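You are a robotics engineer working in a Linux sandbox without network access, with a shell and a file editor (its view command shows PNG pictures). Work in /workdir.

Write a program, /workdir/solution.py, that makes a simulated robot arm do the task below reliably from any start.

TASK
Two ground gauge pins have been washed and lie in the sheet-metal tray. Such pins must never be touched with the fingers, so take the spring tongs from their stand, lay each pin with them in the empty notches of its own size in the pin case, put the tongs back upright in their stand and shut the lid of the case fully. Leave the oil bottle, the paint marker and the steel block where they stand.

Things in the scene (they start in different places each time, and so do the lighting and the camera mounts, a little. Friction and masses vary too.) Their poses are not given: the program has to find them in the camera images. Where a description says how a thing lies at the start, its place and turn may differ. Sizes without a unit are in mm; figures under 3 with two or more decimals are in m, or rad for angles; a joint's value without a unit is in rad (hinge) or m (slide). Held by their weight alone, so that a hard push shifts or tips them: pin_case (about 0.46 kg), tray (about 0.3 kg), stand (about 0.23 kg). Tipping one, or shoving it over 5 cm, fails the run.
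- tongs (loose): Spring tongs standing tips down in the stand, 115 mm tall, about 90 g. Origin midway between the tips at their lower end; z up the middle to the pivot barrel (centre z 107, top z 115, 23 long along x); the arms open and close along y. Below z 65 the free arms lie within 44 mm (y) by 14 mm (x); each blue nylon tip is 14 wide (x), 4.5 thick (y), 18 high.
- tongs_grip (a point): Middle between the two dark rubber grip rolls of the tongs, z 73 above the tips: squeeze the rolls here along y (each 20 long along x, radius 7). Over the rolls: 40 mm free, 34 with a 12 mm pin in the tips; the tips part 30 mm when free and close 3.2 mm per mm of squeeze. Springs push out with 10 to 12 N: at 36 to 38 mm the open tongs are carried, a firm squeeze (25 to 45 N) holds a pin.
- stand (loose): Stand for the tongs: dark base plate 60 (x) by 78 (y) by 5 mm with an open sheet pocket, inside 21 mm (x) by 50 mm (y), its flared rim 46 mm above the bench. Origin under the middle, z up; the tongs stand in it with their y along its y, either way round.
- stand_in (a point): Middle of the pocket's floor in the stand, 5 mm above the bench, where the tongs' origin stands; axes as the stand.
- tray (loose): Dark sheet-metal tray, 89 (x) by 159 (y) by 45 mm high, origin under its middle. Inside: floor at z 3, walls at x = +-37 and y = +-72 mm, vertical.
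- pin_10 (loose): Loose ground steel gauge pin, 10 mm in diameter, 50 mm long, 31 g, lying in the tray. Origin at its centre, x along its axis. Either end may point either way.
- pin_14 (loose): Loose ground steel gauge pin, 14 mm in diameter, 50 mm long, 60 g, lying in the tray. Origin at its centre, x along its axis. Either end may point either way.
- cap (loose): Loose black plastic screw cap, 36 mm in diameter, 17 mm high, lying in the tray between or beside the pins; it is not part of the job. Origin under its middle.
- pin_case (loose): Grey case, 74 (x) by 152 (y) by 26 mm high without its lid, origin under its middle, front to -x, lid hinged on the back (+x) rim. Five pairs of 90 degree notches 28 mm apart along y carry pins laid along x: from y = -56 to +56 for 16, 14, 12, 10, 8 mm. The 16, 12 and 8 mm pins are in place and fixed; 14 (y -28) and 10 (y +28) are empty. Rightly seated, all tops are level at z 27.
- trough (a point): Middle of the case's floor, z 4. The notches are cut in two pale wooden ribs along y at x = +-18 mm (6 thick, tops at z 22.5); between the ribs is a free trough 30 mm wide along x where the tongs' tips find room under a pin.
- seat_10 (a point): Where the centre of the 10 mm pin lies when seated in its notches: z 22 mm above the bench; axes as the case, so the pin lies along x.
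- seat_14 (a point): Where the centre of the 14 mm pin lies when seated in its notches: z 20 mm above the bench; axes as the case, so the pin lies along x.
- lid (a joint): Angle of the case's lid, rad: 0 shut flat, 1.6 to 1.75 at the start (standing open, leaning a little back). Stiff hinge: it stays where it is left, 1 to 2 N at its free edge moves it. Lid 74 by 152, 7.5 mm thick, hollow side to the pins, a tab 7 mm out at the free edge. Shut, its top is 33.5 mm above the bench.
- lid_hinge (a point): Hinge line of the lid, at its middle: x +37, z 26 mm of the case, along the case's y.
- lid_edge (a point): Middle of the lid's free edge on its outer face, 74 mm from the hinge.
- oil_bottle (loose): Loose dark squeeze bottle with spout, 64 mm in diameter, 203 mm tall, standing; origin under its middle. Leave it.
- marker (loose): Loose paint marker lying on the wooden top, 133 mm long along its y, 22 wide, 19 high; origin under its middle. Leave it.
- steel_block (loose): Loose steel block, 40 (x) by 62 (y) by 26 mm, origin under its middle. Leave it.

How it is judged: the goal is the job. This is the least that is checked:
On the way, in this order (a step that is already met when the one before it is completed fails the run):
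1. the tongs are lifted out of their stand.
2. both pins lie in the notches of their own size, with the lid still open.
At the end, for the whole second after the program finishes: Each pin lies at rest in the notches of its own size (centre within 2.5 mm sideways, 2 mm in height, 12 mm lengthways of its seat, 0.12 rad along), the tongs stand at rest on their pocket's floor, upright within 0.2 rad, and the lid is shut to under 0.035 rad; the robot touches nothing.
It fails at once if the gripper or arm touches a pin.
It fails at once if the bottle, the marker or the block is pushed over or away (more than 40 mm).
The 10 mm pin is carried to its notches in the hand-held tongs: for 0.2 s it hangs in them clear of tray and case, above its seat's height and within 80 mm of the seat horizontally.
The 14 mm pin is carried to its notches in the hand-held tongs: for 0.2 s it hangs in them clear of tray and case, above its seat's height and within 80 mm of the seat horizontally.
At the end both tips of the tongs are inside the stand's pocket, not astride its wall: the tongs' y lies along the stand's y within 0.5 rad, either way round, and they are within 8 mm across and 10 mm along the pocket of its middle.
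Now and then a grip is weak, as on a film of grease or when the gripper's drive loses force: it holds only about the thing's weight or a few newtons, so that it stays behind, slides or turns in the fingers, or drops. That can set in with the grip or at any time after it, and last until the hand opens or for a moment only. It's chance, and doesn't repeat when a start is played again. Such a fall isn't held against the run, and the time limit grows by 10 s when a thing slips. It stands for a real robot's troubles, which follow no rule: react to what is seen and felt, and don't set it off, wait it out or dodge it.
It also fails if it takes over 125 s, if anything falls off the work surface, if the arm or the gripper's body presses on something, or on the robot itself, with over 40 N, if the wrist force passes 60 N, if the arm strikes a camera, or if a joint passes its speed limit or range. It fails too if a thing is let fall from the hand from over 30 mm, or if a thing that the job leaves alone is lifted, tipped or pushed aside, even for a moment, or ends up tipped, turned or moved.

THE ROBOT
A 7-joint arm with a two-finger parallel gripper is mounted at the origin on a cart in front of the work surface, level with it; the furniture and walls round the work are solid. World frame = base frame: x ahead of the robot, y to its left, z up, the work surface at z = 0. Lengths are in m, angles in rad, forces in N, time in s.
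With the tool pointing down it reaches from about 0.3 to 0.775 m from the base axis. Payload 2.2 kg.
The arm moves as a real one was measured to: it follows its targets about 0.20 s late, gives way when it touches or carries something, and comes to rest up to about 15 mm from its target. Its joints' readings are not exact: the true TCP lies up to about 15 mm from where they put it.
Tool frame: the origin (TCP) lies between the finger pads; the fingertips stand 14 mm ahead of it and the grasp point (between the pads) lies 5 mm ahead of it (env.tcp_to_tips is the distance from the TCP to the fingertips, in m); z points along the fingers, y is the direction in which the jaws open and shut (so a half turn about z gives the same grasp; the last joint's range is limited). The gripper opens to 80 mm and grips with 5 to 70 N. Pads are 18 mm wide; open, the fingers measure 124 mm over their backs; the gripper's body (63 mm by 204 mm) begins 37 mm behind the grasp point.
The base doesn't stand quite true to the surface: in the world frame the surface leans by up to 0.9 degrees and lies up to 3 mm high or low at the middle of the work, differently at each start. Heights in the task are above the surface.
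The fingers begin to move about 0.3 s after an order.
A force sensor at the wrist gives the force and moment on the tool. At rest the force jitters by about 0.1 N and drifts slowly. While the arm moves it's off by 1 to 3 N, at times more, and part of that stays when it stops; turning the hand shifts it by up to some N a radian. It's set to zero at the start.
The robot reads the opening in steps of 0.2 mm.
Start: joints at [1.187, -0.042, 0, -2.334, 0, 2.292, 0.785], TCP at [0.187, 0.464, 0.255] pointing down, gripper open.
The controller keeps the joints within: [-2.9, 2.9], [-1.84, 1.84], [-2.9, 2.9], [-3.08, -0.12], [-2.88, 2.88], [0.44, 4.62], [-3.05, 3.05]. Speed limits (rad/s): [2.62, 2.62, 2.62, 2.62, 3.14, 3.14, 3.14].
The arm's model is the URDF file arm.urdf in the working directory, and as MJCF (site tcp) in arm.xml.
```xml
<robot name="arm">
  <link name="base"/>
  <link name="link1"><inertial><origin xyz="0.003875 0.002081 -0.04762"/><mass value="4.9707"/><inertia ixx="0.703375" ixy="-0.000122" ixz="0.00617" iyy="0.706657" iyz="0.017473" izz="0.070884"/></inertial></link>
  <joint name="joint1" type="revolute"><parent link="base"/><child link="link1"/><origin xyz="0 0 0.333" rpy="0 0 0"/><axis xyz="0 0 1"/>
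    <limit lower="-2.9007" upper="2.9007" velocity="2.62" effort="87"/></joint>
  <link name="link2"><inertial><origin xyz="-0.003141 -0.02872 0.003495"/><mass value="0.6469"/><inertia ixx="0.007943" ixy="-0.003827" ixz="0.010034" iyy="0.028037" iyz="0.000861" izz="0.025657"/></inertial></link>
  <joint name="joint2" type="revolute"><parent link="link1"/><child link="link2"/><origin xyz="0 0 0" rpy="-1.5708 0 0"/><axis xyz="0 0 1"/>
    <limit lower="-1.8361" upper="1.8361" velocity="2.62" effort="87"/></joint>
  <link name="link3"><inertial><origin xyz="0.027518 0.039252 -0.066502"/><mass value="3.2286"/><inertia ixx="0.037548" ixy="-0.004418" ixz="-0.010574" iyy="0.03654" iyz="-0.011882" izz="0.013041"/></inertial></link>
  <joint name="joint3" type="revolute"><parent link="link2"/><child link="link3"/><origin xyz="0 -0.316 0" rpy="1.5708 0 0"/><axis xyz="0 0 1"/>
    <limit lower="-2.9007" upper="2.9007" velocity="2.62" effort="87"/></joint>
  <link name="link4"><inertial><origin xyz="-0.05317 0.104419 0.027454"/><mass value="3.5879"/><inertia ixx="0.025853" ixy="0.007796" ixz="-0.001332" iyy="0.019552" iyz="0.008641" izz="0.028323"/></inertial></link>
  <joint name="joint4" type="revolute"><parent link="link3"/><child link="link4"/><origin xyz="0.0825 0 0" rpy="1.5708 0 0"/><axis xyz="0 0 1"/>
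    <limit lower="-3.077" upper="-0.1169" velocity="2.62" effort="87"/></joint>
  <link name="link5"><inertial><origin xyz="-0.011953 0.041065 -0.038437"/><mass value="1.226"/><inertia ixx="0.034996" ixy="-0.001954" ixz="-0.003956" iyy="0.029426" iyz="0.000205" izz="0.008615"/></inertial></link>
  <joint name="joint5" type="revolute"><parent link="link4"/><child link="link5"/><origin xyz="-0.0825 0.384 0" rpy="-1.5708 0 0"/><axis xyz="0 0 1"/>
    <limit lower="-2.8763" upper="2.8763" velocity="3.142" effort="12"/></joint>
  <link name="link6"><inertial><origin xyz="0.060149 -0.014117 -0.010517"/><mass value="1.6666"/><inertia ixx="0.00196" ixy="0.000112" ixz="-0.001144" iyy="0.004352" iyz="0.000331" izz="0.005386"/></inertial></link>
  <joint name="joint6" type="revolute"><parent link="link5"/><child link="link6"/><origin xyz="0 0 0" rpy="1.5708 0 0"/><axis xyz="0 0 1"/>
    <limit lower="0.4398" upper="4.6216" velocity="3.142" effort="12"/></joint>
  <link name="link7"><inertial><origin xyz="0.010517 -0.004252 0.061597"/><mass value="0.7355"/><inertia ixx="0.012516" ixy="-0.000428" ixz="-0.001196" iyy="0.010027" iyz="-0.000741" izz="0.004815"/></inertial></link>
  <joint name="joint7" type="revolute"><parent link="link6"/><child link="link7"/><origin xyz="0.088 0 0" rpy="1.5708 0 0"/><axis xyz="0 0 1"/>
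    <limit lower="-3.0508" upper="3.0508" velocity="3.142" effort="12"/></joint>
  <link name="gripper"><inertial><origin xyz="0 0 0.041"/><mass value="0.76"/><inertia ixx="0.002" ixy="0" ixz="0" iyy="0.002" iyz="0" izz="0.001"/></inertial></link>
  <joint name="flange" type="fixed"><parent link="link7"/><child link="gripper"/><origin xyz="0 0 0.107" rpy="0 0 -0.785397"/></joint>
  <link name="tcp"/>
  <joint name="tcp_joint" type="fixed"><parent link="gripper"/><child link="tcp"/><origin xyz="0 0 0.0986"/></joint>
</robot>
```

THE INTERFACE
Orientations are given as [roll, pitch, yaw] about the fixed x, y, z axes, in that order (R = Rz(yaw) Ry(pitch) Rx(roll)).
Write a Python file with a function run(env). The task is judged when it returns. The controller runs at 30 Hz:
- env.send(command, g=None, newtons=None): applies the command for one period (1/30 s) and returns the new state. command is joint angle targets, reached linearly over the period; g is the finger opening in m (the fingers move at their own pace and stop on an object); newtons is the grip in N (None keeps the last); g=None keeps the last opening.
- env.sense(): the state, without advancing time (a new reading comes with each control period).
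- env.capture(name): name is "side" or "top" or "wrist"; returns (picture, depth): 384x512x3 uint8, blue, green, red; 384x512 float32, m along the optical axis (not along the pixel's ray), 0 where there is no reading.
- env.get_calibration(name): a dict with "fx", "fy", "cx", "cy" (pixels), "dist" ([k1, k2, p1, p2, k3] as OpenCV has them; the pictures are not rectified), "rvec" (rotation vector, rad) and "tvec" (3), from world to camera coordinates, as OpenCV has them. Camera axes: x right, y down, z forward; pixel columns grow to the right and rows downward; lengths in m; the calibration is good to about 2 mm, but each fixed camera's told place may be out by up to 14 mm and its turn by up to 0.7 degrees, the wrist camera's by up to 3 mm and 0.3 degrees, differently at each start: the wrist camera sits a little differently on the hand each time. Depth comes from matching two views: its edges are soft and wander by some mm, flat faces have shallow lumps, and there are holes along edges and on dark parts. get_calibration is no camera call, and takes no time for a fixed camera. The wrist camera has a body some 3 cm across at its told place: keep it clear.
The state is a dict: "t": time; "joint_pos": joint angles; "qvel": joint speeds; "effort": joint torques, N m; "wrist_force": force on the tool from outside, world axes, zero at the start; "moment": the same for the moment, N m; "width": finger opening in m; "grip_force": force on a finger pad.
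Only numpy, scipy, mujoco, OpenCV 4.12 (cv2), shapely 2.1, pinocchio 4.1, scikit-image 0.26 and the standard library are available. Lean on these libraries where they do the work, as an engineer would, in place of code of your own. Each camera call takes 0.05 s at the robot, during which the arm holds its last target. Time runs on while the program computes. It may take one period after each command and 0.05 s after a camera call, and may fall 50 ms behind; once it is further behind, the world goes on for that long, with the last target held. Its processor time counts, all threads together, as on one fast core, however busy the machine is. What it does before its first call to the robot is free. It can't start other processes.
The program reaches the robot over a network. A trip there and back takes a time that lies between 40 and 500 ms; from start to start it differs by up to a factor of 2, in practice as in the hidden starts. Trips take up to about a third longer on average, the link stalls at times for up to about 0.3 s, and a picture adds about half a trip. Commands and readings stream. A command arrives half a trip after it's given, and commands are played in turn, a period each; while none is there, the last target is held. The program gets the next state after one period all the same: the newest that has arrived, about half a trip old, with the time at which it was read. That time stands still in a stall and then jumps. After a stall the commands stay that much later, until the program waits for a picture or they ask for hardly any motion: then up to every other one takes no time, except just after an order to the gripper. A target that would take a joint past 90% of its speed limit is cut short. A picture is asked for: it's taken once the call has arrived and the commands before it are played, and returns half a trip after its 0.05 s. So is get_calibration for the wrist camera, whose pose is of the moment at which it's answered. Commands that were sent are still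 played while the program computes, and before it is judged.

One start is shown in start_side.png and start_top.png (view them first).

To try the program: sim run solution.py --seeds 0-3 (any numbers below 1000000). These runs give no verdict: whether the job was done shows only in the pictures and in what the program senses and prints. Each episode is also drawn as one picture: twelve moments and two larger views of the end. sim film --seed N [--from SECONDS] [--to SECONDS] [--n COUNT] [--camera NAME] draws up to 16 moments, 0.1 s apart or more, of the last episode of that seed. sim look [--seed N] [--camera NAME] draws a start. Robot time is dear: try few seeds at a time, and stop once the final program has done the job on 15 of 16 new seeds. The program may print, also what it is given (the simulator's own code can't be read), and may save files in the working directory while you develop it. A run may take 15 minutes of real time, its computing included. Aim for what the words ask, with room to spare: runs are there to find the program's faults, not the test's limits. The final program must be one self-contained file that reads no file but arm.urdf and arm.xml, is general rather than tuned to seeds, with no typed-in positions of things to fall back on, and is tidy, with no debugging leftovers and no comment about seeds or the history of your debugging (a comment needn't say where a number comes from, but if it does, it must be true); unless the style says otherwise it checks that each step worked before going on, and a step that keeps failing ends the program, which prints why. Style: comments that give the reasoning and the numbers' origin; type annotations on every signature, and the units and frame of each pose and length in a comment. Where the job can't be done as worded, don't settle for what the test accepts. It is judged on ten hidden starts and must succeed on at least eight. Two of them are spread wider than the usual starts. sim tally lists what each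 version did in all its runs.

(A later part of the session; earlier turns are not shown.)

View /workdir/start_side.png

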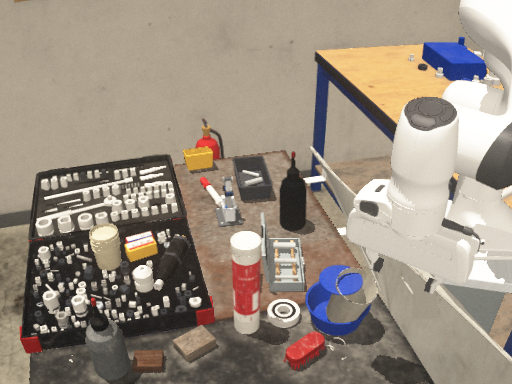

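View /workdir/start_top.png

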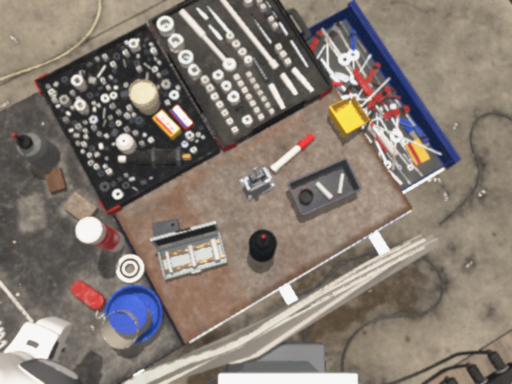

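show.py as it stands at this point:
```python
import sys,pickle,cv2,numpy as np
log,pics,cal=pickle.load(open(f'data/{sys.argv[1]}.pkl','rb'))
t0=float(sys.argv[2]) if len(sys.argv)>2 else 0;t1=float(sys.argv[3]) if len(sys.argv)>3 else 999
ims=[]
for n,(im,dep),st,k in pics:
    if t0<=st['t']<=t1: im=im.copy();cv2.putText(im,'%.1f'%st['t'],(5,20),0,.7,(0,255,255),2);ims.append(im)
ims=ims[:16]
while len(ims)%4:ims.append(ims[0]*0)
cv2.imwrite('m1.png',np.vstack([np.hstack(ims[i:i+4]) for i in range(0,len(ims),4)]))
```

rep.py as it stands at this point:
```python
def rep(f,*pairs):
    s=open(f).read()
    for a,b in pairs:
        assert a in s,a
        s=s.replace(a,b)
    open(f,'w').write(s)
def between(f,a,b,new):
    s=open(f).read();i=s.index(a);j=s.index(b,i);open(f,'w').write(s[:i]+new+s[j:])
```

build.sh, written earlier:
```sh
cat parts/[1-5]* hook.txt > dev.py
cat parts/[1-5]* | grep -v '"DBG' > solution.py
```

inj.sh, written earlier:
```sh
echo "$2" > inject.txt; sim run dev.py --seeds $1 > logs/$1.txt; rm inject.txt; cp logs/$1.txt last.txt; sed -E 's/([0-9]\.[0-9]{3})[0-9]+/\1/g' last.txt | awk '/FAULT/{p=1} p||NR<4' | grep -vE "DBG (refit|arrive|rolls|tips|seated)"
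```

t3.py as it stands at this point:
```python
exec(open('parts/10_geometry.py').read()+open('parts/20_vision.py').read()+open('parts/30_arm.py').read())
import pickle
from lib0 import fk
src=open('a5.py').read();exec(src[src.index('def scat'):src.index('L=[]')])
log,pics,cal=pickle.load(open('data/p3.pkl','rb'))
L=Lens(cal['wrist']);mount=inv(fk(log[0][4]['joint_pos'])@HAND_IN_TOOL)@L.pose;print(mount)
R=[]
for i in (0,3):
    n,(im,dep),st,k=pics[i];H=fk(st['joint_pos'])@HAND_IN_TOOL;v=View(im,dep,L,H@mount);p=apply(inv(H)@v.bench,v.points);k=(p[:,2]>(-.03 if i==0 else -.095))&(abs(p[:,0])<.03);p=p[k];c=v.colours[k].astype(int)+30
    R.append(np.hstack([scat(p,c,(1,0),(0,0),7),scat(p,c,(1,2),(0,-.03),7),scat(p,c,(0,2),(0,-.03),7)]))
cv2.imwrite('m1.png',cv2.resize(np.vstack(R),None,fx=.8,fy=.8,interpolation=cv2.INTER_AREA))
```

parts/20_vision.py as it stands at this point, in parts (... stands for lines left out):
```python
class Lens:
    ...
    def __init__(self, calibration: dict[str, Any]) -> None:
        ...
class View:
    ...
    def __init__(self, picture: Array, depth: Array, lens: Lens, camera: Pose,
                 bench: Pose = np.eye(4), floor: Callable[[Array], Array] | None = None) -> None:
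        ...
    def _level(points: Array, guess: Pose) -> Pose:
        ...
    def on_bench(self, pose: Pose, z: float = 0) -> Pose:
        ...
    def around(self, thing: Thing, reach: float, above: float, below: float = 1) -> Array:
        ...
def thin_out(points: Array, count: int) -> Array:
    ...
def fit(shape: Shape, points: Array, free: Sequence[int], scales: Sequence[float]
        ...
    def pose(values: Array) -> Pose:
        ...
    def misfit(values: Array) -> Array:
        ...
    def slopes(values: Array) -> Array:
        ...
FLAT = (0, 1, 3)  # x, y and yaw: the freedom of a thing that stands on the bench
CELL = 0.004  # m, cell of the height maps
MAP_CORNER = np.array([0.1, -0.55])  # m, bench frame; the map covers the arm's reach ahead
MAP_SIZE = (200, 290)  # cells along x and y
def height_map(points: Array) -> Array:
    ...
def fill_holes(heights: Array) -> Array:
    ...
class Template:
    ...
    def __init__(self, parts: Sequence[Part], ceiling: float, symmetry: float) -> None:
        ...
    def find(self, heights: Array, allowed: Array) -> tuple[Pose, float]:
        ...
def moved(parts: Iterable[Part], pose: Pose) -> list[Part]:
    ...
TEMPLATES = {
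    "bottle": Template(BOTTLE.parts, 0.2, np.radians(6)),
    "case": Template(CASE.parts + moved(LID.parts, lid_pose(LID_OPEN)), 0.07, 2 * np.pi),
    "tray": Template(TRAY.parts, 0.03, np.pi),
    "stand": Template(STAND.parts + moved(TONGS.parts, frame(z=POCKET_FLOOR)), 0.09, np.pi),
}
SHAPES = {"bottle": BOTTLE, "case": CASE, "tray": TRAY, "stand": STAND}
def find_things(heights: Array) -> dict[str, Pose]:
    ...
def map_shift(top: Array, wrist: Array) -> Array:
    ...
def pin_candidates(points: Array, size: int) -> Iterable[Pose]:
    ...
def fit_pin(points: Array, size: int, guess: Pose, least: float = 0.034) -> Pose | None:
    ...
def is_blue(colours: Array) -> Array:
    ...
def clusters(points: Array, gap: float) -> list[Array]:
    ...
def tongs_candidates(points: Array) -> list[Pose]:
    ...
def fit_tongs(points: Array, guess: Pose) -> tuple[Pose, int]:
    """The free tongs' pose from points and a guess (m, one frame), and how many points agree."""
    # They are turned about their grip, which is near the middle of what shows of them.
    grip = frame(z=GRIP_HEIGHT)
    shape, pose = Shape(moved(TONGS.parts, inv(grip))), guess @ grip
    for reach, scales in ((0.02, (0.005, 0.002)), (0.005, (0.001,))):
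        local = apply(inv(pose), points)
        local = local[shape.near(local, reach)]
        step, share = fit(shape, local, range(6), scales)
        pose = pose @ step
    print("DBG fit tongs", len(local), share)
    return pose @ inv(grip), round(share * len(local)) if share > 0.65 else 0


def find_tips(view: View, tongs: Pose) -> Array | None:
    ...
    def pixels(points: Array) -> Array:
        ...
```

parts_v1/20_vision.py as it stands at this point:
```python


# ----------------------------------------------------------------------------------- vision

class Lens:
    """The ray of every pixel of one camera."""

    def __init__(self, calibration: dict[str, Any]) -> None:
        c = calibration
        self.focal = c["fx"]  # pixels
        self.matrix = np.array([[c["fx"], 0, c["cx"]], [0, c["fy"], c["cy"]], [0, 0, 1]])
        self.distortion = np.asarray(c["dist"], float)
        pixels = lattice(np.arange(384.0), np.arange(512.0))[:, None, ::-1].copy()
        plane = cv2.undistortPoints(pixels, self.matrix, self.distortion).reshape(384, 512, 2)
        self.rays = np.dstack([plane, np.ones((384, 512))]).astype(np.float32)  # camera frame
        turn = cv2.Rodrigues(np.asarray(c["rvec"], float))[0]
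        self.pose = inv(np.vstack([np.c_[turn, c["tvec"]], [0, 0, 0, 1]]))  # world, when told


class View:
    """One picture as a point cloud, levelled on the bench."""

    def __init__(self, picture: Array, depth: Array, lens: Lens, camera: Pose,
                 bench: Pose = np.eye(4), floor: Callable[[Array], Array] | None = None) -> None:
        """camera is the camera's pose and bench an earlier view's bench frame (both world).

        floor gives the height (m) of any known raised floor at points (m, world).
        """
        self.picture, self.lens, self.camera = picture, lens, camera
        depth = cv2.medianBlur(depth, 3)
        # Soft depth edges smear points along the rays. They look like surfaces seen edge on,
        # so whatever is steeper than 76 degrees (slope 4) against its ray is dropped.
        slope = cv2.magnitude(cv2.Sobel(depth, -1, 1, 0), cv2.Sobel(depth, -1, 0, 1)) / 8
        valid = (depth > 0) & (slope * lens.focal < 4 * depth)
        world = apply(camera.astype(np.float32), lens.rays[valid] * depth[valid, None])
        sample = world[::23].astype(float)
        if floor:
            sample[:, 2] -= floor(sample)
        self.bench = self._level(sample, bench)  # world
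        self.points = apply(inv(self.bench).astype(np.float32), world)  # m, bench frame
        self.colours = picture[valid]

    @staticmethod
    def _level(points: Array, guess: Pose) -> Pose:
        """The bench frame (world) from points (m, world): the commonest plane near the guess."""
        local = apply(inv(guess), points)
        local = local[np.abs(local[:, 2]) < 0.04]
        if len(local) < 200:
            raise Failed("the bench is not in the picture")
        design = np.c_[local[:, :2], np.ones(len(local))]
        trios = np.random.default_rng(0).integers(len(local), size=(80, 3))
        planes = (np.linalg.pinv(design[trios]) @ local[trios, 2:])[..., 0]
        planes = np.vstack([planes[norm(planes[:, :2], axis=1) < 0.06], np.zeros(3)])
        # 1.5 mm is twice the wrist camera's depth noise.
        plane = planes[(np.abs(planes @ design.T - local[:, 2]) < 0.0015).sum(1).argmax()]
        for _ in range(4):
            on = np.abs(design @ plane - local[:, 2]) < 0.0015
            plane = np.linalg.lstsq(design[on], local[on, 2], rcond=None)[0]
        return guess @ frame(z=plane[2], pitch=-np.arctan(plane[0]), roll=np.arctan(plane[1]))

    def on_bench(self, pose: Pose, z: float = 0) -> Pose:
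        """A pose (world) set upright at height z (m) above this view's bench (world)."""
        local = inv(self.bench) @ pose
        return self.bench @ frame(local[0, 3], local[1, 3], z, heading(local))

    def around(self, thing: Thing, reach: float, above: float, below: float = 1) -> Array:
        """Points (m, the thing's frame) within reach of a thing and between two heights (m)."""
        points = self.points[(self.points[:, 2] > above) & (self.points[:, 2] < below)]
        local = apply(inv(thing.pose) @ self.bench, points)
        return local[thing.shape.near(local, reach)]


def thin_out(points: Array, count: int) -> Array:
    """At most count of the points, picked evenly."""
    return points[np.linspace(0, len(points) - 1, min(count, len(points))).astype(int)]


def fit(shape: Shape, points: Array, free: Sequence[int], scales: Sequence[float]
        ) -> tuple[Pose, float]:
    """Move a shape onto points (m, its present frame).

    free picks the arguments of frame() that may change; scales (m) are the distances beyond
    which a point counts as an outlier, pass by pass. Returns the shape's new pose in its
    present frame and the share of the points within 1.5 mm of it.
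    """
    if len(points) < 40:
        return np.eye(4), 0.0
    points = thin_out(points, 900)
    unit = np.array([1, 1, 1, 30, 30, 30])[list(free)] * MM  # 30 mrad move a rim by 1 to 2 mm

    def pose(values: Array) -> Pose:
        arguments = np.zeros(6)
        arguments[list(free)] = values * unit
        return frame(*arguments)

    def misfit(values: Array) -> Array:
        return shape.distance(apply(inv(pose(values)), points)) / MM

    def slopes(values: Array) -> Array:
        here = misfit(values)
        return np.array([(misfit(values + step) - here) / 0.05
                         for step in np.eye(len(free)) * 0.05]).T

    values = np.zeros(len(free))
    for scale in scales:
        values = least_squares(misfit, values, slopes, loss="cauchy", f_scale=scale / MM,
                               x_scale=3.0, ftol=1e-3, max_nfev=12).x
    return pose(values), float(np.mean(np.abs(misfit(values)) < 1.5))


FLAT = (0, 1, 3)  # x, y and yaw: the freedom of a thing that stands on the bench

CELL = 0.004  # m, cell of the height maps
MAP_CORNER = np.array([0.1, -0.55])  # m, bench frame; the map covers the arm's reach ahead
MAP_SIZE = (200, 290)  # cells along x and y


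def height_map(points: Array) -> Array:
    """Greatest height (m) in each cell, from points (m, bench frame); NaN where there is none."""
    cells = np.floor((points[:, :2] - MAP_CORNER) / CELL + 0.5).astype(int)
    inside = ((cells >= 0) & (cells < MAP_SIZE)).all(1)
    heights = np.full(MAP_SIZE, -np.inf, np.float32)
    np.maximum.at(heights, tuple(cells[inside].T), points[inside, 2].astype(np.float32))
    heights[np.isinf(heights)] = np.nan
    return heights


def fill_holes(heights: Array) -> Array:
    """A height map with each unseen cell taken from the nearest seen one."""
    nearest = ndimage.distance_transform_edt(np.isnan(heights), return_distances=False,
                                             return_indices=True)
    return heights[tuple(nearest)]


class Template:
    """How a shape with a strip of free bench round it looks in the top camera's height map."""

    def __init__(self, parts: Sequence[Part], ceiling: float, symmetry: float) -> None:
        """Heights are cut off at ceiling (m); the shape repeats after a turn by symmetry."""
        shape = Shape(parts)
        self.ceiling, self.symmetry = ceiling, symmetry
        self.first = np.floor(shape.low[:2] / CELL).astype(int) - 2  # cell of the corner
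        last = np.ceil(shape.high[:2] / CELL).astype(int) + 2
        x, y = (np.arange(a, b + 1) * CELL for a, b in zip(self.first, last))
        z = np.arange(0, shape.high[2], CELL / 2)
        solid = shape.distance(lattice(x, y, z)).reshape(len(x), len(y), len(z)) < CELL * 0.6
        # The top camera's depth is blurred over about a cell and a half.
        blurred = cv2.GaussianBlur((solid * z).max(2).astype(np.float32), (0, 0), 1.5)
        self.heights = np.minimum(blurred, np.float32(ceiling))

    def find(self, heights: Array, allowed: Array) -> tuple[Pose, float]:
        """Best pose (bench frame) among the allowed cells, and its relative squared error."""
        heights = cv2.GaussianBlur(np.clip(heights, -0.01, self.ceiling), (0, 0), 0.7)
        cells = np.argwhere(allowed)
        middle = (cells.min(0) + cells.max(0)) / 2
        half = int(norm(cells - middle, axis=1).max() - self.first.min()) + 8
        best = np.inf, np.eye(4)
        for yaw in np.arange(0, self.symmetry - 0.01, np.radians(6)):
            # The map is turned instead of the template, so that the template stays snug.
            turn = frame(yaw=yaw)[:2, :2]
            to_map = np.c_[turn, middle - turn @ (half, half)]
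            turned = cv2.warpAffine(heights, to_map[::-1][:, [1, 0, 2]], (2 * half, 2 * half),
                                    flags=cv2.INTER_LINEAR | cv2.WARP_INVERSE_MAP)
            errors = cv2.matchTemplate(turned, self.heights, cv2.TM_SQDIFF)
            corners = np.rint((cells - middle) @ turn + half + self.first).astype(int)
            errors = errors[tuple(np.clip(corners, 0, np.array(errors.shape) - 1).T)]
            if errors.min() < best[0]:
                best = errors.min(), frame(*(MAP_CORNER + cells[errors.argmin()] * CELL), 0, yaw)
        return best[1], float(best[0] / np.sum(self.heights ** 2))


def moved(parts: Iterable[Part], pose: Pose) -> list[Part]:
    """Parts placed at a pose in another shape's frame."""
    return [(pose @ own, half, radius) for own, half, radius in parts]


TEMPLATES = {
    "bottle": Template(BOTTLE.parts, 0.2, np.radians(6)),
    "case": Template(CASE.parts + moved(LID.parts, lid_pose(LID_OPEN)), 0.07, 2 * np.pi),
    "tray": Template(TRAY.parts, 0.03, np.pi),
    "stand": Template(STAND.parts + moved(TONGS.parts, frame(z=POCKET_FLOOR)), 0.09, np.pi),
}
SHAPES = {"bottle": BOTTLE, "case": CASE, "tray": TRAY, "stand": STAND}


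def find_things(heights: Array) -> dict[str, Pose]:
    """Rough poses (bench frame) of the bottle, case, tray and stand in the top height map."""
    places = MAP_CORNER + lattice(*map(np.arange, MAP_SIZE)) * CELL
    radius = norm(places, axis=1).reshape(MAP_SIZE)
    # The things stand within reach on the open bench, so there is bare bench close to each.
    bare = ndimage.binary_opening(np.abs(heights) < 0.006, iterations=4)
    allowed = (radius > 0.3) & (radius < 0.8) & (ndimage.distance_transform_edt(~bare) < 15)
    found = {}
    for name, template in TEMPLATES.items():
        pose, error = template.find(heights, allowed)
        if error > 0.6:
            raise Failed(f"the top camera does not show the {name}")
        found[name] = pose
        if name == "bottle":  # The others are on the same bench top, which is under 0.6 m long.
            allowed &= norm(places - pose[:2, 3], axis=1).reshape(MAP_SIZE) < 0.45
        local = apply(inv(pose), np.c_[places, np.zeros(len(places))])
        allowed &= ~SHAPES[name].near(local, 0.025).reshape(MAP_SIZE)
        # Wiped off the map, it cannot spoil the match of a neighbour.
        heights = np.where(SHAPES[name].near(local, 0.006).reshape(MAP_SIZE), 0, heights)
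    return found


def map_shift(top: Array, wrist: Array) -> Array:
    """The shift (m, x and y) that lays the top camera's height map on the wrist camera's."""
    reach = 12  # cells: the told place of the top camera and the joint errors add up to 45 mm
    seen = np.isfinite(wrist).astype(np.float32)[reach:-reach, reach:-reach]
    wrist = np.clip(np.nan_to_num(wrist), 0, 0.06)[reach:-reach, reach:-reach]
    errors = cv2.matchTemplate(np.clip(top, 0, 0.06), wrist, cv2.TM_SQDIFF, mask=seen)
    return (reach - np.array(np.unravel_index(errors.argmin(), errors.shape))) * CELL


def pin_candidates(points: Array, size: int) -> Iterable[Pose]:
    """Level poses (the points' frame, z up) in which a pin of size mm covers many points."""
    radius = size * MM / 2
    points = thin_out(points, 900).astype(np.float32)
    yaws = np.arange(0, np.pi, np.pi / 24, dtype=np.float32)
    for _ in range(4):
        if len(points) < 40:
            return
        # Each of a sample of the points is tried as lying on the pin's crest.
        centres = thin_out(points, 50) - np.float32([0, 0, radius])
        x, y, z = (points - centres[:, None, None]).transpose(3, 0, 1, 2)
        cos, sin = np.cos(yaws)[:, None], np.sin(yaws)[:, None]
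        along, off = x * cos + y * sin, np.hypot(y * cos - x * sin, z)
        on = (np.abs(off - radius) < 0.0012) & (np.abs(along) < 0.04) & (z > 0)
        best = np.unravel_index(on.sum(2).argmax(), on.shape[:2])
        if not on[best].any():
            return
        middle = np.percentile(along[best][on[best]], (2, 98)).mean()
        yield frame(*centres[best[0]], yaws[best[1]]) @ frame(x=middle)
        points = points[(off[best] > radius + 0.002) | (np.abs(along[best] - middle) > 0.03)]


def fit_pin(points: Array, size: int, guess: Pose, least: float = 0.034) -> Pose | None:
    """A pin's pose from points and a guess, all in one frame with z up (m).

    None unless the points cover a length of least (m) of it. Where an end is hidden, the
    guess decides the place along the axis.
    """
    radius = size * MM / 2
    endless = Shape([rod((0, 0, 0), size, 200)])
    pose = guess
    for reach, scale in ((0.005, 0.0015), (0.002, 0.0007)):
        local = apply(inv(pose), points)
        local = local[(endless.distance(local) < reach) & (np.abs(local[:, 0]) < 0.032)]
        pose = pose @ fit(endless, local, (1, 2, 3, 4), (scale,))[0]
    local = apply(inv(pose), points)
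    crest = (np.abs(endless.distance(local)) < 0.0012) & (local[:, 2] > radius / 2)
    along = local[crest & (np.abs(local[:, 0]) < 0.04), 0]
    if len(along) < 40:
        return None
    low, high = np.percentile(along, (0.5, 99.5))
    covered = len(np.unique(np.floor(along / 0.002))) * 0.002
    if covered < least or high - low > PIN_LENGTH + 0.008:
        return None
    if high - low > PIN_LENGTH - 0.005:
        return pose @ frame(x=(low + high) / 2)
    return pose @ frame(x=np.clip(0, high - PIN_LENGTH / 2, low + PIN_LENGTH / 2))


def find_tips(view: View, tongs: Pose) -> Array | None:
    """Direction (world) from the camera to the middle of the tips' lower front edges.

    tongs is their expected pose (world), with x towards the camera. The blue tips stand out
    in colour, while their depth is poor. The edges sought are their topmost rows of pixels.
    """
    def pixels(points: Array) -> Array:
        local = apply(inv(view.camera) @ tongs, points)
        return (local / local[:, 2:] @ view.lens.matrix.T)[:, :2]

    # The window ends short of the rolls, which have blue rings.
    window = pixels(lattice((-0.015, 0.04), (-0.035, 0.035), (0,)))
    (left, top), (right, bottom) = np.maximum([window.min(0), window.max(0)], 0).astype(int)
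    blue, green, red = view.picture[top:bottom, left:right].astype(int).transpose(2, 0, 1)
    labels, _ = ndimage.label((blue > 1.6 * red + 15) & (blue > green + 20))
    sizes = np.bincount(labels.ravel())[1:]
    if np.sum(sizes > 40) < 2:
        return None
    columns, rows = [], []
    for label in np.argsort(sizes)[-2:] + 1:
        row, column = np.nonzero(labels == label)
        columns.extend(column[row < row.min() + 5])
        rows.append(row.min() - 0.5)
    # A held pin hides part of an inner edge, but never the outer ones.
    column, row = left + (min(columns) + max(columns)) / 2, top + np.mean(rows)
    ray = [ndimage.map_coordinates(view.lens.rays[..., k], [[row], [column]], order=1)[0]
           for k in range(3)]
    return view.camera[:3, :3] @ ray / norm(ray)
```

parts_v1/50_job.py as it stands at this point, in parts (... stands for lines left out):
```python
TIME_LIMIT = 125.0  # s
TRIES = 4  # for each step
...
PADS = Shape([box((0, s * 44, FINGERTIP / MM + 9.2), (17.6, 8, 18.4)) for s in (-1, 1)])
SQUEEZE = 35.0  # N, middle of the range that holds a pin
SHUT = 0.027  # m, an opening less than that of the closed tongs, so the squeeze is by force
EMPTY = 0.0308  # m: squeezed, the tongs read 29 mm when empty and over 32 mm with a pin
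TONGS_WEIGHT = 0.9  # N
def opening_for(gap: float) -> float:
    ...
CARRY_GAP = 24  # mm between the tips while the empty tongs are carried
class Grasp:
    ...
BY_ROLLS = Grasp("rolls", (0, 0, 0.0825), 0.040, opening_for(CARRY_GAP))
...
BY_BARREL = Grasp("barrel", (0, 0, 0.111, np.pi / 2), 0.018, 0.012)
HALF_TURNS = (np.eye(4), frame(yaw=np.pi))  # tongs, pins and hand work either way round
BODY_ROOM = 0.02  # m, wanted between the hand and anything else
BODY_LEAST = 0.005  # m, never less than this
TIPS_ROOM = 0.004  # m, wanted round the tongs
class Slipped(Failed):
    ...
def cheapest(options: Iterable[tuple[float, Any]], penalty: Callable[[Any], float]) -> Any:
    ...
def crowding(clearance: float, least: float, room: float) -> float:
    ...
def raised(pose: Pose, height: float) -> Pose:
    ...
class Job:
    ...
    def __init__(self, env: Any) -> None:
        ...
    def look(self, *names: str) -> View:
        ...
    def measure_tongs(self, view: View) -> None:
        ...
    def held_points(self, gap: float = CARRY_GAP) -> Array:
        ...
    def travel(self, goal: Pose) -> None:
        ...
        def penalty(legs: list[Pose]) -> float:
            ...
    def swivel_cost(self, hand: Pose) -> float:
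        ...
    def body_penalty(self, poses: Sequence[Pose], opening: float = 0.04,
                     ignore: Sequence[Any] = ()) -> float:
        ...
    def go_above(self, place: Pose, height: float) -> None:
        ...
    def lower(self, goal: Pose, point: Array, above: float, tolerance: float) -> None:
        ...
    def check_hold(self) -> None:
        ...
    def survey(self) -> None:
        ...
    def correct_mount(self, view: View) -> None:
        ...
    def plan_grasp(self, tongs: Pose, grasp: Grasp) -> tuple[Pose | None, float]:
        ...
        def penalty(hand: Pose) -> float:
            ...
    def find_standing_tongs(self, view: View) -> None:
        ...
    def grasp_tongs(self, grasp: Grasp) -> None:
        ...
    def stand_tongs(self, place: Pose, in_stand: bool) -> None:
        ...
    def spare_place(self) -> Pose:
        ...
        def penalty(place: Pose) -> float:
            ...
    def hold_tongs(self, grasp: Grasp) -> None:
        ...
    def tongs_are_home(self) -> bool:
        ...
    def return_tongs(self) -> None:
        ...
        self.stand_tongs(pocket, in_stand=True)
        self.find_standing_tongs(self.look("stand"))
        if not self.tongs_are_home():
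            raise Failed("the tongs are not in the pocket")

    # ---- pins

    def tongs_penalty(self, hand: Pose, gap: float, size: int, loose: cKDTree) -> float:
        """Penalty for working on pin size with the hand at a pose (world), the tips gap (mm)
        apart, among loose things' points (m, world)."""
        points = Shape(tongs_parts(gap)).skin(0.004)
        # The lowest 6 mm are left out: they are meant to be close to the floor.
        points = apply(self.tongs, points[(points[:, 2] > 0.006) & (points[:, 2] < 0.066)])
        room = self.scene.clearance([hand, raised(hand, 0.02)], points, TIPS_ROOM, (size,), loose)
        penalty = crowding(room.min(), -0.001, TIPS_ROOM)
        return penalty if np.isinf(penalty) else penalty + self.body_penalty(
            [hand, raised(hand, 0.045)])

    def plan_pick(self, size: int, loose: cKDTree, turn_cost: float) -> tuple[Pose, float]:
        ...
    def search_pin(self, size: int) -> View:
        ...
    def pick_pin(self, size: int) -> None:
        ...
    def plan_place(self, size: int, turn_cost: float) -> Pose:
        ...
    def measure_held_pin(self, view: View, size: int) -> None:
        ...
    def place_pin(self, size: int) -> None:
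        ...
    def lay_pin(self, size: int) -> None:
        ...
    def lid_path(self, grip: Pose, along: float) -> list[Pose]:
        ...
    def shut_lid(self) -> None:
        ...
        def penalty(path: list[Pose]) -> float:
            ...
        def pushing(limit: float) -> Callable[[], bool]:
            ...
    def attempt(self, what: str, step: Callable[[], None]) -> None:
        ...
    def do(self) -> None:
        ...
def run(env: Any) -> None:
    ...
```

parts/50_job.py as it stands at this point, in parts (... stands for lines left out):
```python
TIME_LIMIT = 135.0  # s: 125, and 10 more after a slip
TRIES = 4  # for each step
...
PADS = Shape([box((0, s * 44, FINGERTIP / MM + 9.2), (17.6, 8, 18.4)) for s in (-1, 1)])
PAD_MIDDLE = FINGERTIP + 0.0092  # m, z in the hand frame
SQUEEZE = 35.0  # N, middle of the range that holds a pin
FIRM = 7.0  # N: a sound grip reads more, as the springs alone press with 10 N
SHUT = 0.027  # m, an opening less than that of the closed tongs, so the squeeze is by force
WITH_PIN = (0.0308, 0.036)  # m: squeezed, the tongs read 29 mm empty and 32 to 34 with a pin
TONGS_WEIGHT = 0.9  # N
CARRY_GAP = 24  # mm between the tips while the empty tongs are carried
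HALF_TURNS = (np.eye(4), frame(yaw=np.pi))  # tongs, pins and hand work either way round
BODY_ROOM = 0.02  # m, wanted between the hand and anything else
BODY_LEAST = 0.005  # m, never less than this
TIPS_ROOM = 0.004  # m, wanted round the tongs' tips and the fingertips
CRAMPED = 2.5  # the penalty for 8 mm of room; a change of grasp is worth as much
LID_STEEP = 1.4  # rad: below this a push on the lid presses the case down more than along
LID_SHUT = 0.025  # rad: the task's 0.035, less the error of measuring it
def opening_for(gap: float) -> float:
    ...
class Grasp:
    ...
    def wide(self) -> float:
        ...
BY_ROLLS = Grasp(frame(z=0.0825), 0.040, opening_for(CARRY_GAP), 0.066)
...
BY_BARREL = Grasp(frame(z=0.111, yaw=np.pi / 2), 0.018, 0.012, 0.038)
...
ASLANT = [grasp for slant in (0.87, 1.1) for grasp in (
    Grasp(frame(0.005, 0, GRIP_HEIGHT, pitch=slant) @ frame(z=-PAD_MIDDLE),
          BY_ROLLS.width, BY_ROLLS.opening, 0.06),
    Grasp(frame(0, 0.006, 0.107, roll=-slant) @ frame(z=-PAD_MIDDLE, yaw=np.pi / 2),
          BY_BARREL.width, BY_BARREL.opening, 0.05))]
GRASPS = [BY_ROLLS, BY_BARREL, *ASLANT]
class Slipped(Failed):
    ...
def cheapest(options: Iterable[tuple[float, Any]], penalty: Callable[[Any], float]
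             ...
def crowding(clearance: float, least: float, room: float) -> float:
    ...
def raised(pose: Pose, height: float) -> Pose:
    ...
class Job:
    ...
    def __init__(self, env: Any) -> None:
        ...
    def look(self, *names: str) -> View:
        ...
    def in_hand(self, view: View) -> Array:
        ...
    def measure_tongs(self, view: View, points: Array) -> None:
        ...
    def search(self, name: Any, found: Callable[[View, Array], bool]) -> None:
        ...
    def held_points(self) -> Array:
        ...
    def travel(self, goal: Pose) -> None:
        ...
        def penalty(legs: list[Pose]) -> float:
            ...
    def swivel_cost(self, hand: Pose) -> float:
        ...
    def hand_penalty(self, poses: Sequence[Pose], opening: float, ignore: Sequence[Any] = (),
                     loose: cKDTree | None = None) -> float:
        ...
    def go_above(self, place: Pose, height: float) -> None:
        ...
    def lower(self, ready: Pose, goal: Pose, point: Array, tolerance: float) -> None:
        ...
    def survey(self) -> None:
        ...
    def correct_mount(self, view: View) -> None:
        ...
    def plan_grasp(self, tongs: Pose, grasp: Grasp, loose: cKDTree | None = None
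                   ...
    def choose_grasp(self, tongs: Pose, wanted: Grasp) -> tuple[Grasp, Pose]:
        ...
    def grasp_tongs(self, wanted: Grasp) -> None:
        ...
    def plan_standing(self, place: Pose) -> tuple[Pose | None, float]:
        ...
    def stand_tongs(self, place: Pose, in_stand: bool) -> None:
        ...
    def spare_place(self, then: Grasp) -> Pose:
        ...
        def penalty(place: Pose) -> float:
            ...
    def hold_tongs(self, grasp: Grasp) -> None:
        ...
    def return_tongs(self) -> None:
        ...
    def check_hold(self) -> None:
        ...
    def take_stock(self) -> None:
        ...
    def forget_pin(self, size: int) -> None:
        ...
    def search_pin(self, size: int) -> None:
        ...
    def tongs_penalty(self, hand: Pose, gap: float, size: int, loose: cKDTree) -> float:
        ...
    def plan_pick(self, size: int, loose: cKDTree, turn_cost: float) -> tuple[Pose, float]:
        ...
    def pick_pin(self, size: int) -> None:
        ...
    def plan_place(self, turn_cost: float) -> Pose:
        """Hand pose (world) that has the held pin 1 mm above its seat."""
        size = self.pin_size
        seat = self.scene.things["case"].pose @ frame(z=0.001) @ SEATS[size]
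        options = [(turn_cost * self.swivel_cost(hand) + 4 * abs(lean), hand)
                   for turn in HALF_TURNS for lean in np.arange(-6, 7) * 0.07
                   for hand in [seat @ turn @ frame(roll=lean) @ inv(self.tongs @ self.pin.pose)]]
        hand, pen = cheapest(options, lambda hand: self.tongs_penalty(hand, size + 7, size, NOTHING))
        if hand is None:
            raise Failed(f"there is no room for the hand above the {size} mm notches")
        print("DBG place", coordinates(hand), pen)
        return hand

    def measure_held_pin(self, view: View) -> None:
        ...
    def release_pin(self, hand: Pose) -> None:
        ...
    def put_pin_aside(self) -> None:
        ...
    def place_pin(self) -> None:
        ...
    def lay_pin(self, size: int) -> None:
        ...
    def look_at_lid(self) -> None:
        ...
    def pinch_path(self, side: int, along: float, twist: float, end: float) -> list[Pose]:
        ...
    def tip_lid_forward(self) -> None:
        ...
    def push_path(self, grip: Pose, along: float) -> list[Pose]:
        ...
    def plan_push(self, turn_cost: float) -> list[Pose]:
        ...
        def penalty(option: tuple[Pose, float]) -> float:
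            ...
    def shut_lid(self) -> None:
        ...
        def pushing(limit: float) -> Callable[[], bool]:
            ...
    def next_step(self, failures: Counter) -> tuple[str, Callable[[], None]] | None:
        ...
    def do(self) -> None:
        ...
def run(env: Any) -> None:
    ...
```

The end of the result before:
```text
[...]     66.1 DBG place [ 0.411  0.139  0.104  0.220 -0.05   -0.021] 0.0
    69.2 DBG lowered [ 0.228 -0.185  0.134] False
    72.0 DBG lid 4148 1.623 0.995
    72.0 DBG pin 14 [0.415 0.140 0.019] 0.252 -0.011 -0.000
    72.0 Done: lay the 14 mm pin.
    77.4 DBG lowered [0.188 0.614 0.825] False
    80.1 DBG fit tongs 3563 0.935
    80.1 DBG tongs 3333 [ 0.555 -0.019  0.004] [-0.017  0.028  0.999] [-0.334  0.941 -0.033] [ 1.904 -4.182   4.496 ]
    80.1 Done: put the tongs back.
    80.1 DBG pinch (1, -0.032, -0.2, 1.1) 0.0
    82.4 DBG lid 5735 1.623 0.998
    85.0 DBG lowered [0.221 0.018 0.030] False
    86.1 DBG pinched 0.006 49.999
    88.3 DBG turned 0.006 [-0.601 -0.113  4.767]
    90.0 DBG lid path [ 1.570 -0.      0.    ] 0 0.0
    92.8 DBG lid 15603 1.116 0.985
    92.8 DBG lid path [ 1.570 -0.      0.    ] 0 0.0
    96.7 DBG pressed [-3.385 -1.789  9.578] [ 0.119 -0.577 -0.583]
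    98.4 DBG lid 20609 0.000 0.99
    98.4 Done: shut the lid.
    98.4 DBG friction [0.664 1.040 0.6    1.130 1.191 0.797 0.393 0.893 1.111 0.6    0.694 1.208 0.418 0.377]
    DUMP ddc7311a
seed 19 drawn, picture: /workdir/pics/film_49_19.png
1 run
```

```bash
cd /workdir; python show.py ddc7311a 14 32; cp m1.png m2.png; python show.py b8e6a142 52 80; grep -E "arrive|refit|travel" logs/3.txt | awk '$1>53' | cut -c1-160
```

View /workdir/m1.png

View /workdir/m2.png

```text
    54.5 DBG refit case 6197 0.92 [-1.1292 -4.0705 -2.1413] -0.01
    54.5 DBG refit tray 7675 0.93 [3.2486 0.7846 1.8906] -0.012
    54.5 DBG refit stand 2478 0.99 [-1.9007 -2.2065 -1.057 ] 0.012
    54.5 DBG travel [ 0.5438  0.0839  0.1409  0.6274 -0.0215  0.0969] via [0.5463 0.0575 0.2078] ends [20. 20.] pen 0.0
    56.5 DBG refit case 8043 0.95 [-0.1035  1.6185  0.403 ] 0.004
    58.0 DBG arrive [ 3.0419 -0.4361  5.0262]
    59.0 DBG arrive [ 3.1996 -0.2656  4.9181]
    59.9 DBG arrive [ 3.0951 -0.2107  4.9406]
    59.9 DBG travel [ 0.5383  0.092   0.1407  0.6027 -0.0221  0.0287] via [0.5396 0.0924 0.1407] ends [ 1.807 20.   ] pen 0.0
    61.6 DBG refit case 8418 0.95 [0.4226 0.759  0.4164] -0.005
    63.0 DBG arrive [ 0.3054  1.9215 -3.1785]
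    63.9 DBG arrive [-1.1408  0.3815 -0.0478]
    64.7 DBG arrive [-0.5546  0.4417 -0.5361]
    71.0 DBG travel [ 0.4543  0.1847  0.2039  0.5347 -0.025  -0.019 ] via [0.4967 0.1382 0.2106] ends [20. 20.] pen 0.0
    72.7 DBG refit case 8701 0.84 [-0.9797 -9.0369  1.2375] 0.057
    72.7 DBG refit tray 446 0.98 [ 6.0432  8.1681 -0.2336] 0.042
    72.7 DBG refit stand 0 0.0 [-0.0085 -0.0058  1.179 ] -0.0
    72.7 DBG travel [ 0.5151  0.0887  0.2071  0.5922 -0.028  -0.0172] via [0.4851 0.1369 0.2071] ends [20. 20.] pen 0.0
    74.7 DBG refit case 8582 0.88 [-0.7824 -3.5919 -1.1052] 0.002
    74.7 DBG refit tray 5480 0.87 [0.1849 3.006  0.1022] 0.009
    74.7 DBG refit stand 3123 1.0 [0.7444 1.1979 0.6728] -0.009
    74.7 DBG travel [ 0.5871 -0.0183  0.142   0.5751 -0.0255 -0.0536] via [0.5513 0.0347 0.2071] ends [20. 20.] pen 0.0
    76.8 DBG refit tray 5341 0.99 [ 2.9996 -2.7408 -0.864 ] 0.024
    78.2 DBG arrive [-0.1856  0.4383  0.4328]
```

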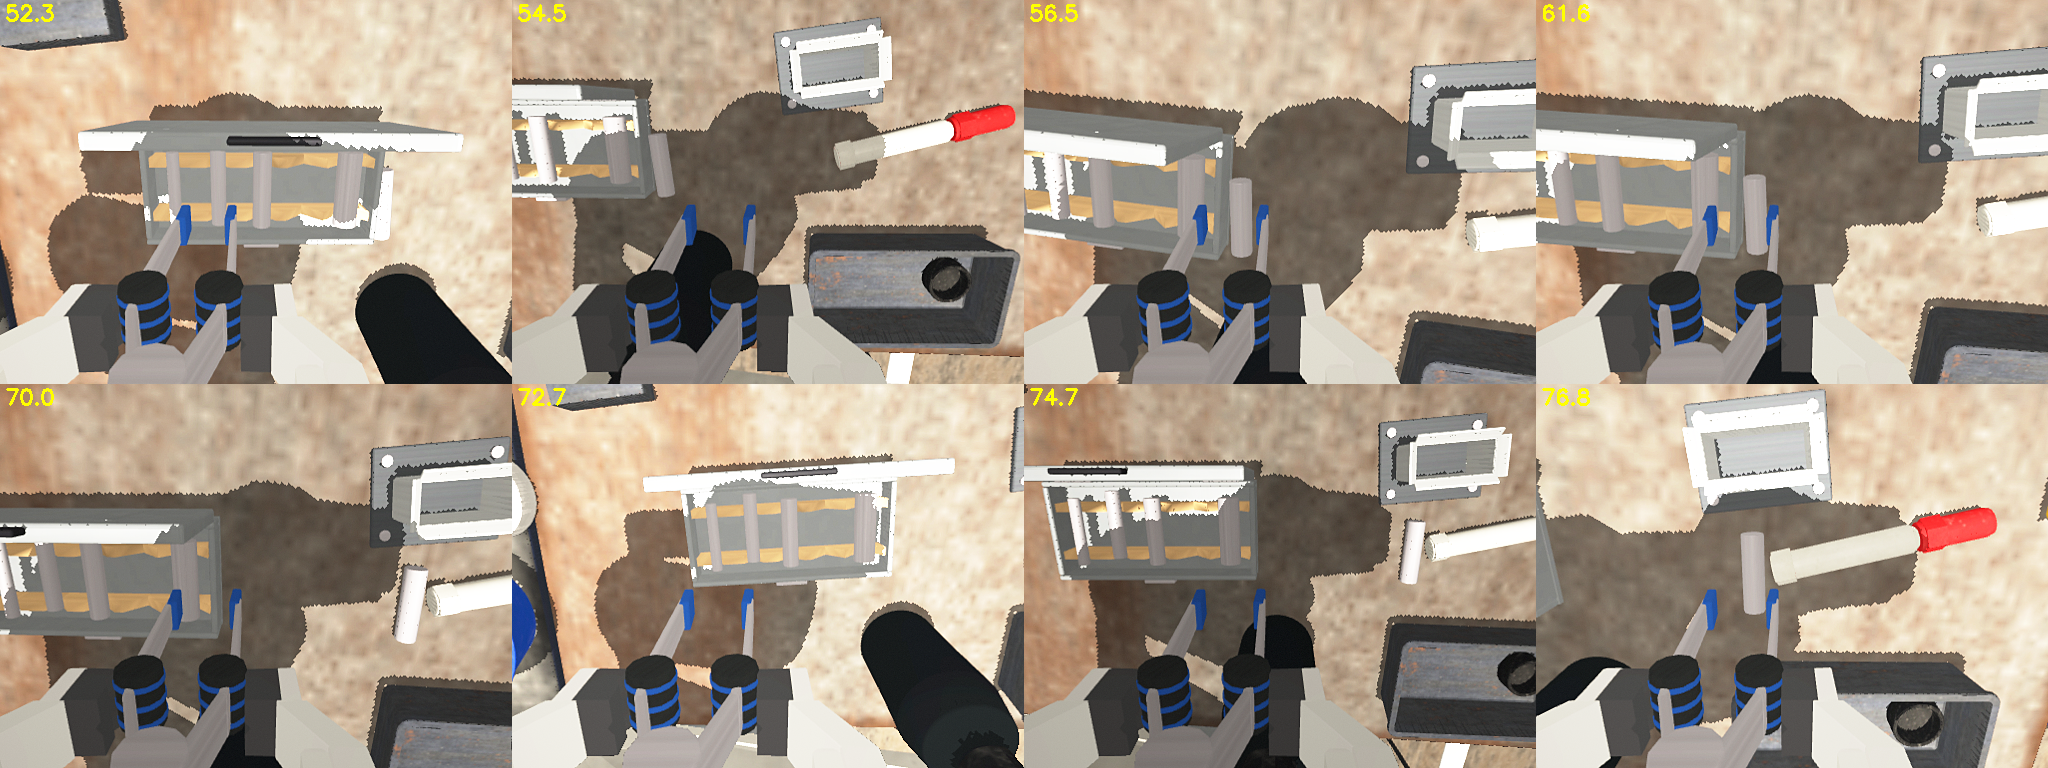

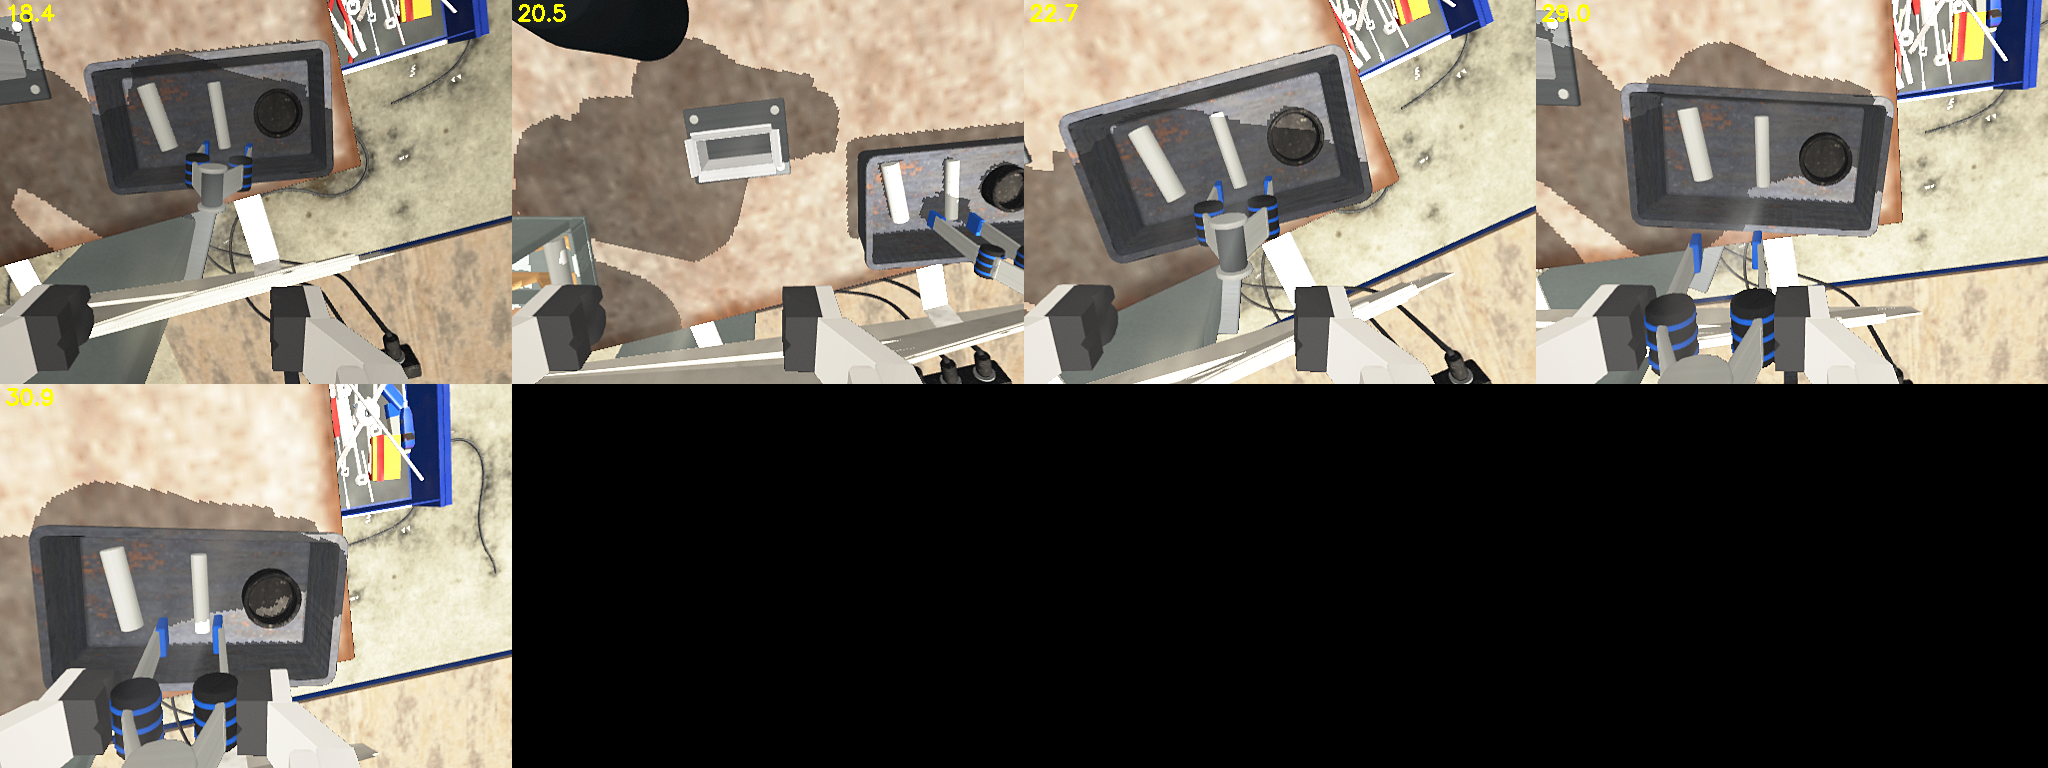

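```bash
cd /workdir; python - <<'E'
from rep import *
between('parts/20_vision.py',"    # They are turned about their grip","\n\ndef find_tips",'''    if guess[2, 2] > 0.7:  # Round the foot of standing tongs there may be anything.
        points = points[points[:, 2] > 0.05]
    # They are turned about their grip, which is near the middle of what shows of them.
    grip = frame(z=GRIP_HEIGHT)
    shape, pose = Shape(moved(TONGS.parts, inv(grip))), guess @ grip
    for reach, scales in ((0.02, (0.005, 0.002)), (0.007, (0.001,))):
        local = apply(inv(pose), points)
        local = local[shape.near(local, reach)]
        local = local[shape.distance(local) < reach]
        step, share = fit(shape, local, range(6), scales)
        pose = pose @ step
    print("DBG fit tongs", len(local), share)
    return pose @ inv(grip), round(share * len(local)) if share > 0.7 else 0
''')
rep('parts/30_arm.py',
('''        if free:
''','''        # Friction leaves a few mm at most; more means that the hand touches something.
        if free and norm((self.forward(self.wanted) - self.pose)[:3, 3]) < 0.004:
'''))
f='parts/50_job.py'
rep(f,("def tongs_penalty(self, hand: Pose, gap: float, size: int, loose: cKDTree) -> float:","def tongs_penalty(self, hand: Pose, gap: float, size: int, loose: cKDTree,\n                      least: float = 0.0012) -> float:"),
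("apart, among loose things' points (m, world).\"\"\"","apart, among loose things' points (m, world); they need least (m) of room.\"\"\""),
("crowding(room.min(), -0.001, TIPS_ROOM)","crowding(room.min(), least, TIPS_ROOM)"),
("        hand, pen = cheapest(options, lambda hand: self.tongs_penalty(hand, size + 7, size, NOTHING))","        # Grazing a neighbour in the case is better than coming close to the bottle.\n        hand, pen = cheapest(options, lambda hand: self.tongs_penalty(\n            hand, size + 7, size, NOTHING, least=-0.001))"))
E
sh build.sh; sh inj.sh 14 "('open',8,1,1.3,0.6)" | grep -v "DBG travel"
```

```text
seed 14: ran (22.02 s, 0.9 s of it while the program computed)
  peaks (forces smoothed over 0.04 s; joint_speed as a share of its limit): {'wrist_N': 2.16, 'joint_speed': 0.59}
  printed:
    12.1 FAULT open
    12.8 Trouble while trying to lay the 14 mm pin: the grip on the tongs fell to 0.0 N.
    14.2 DBG stock False False 0.037 0.0
    18.5 DBG fit tongs 4185 0.417
    18.5 DBG fit tongs 3576 0.39
    20.5 DBG fit tongs 1565 0.82
    20.5 DBG fit tongs 553 0.989
    20.5 DBG tongs 1283 [ 0.554 -0.074  0.093 ] [ 0.749  0.114 -0.651] [0.647 0.074  0.758] [-44.777 -93.703  93.040]
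    20.5 Trouble while trying to lay the 10 mm pin: there is no room for the hand at the tongs.
    20.5 Trouble while trying to lay the 14 mm pin: there is no room for the hand at the tongs.
    20.5 Trouble while trying to lay the 10 mm pin: there is no room for the hand at the tongs.
    20.5 Trouble while trying to lay the 14 mm pin: there is no room for the hand at the tongs.
    20.5 Trouble while trying to lay the 10 mm pin: there is no room for the hand at the tongs.
    20.5 Stopped: could not lay the 14 mm pin: there is no room for the hand at the tongs.
    DUMP 9c89f09d
seed 14 drawn, picture: /workdir/pics/film_50_14.png
1 run
```

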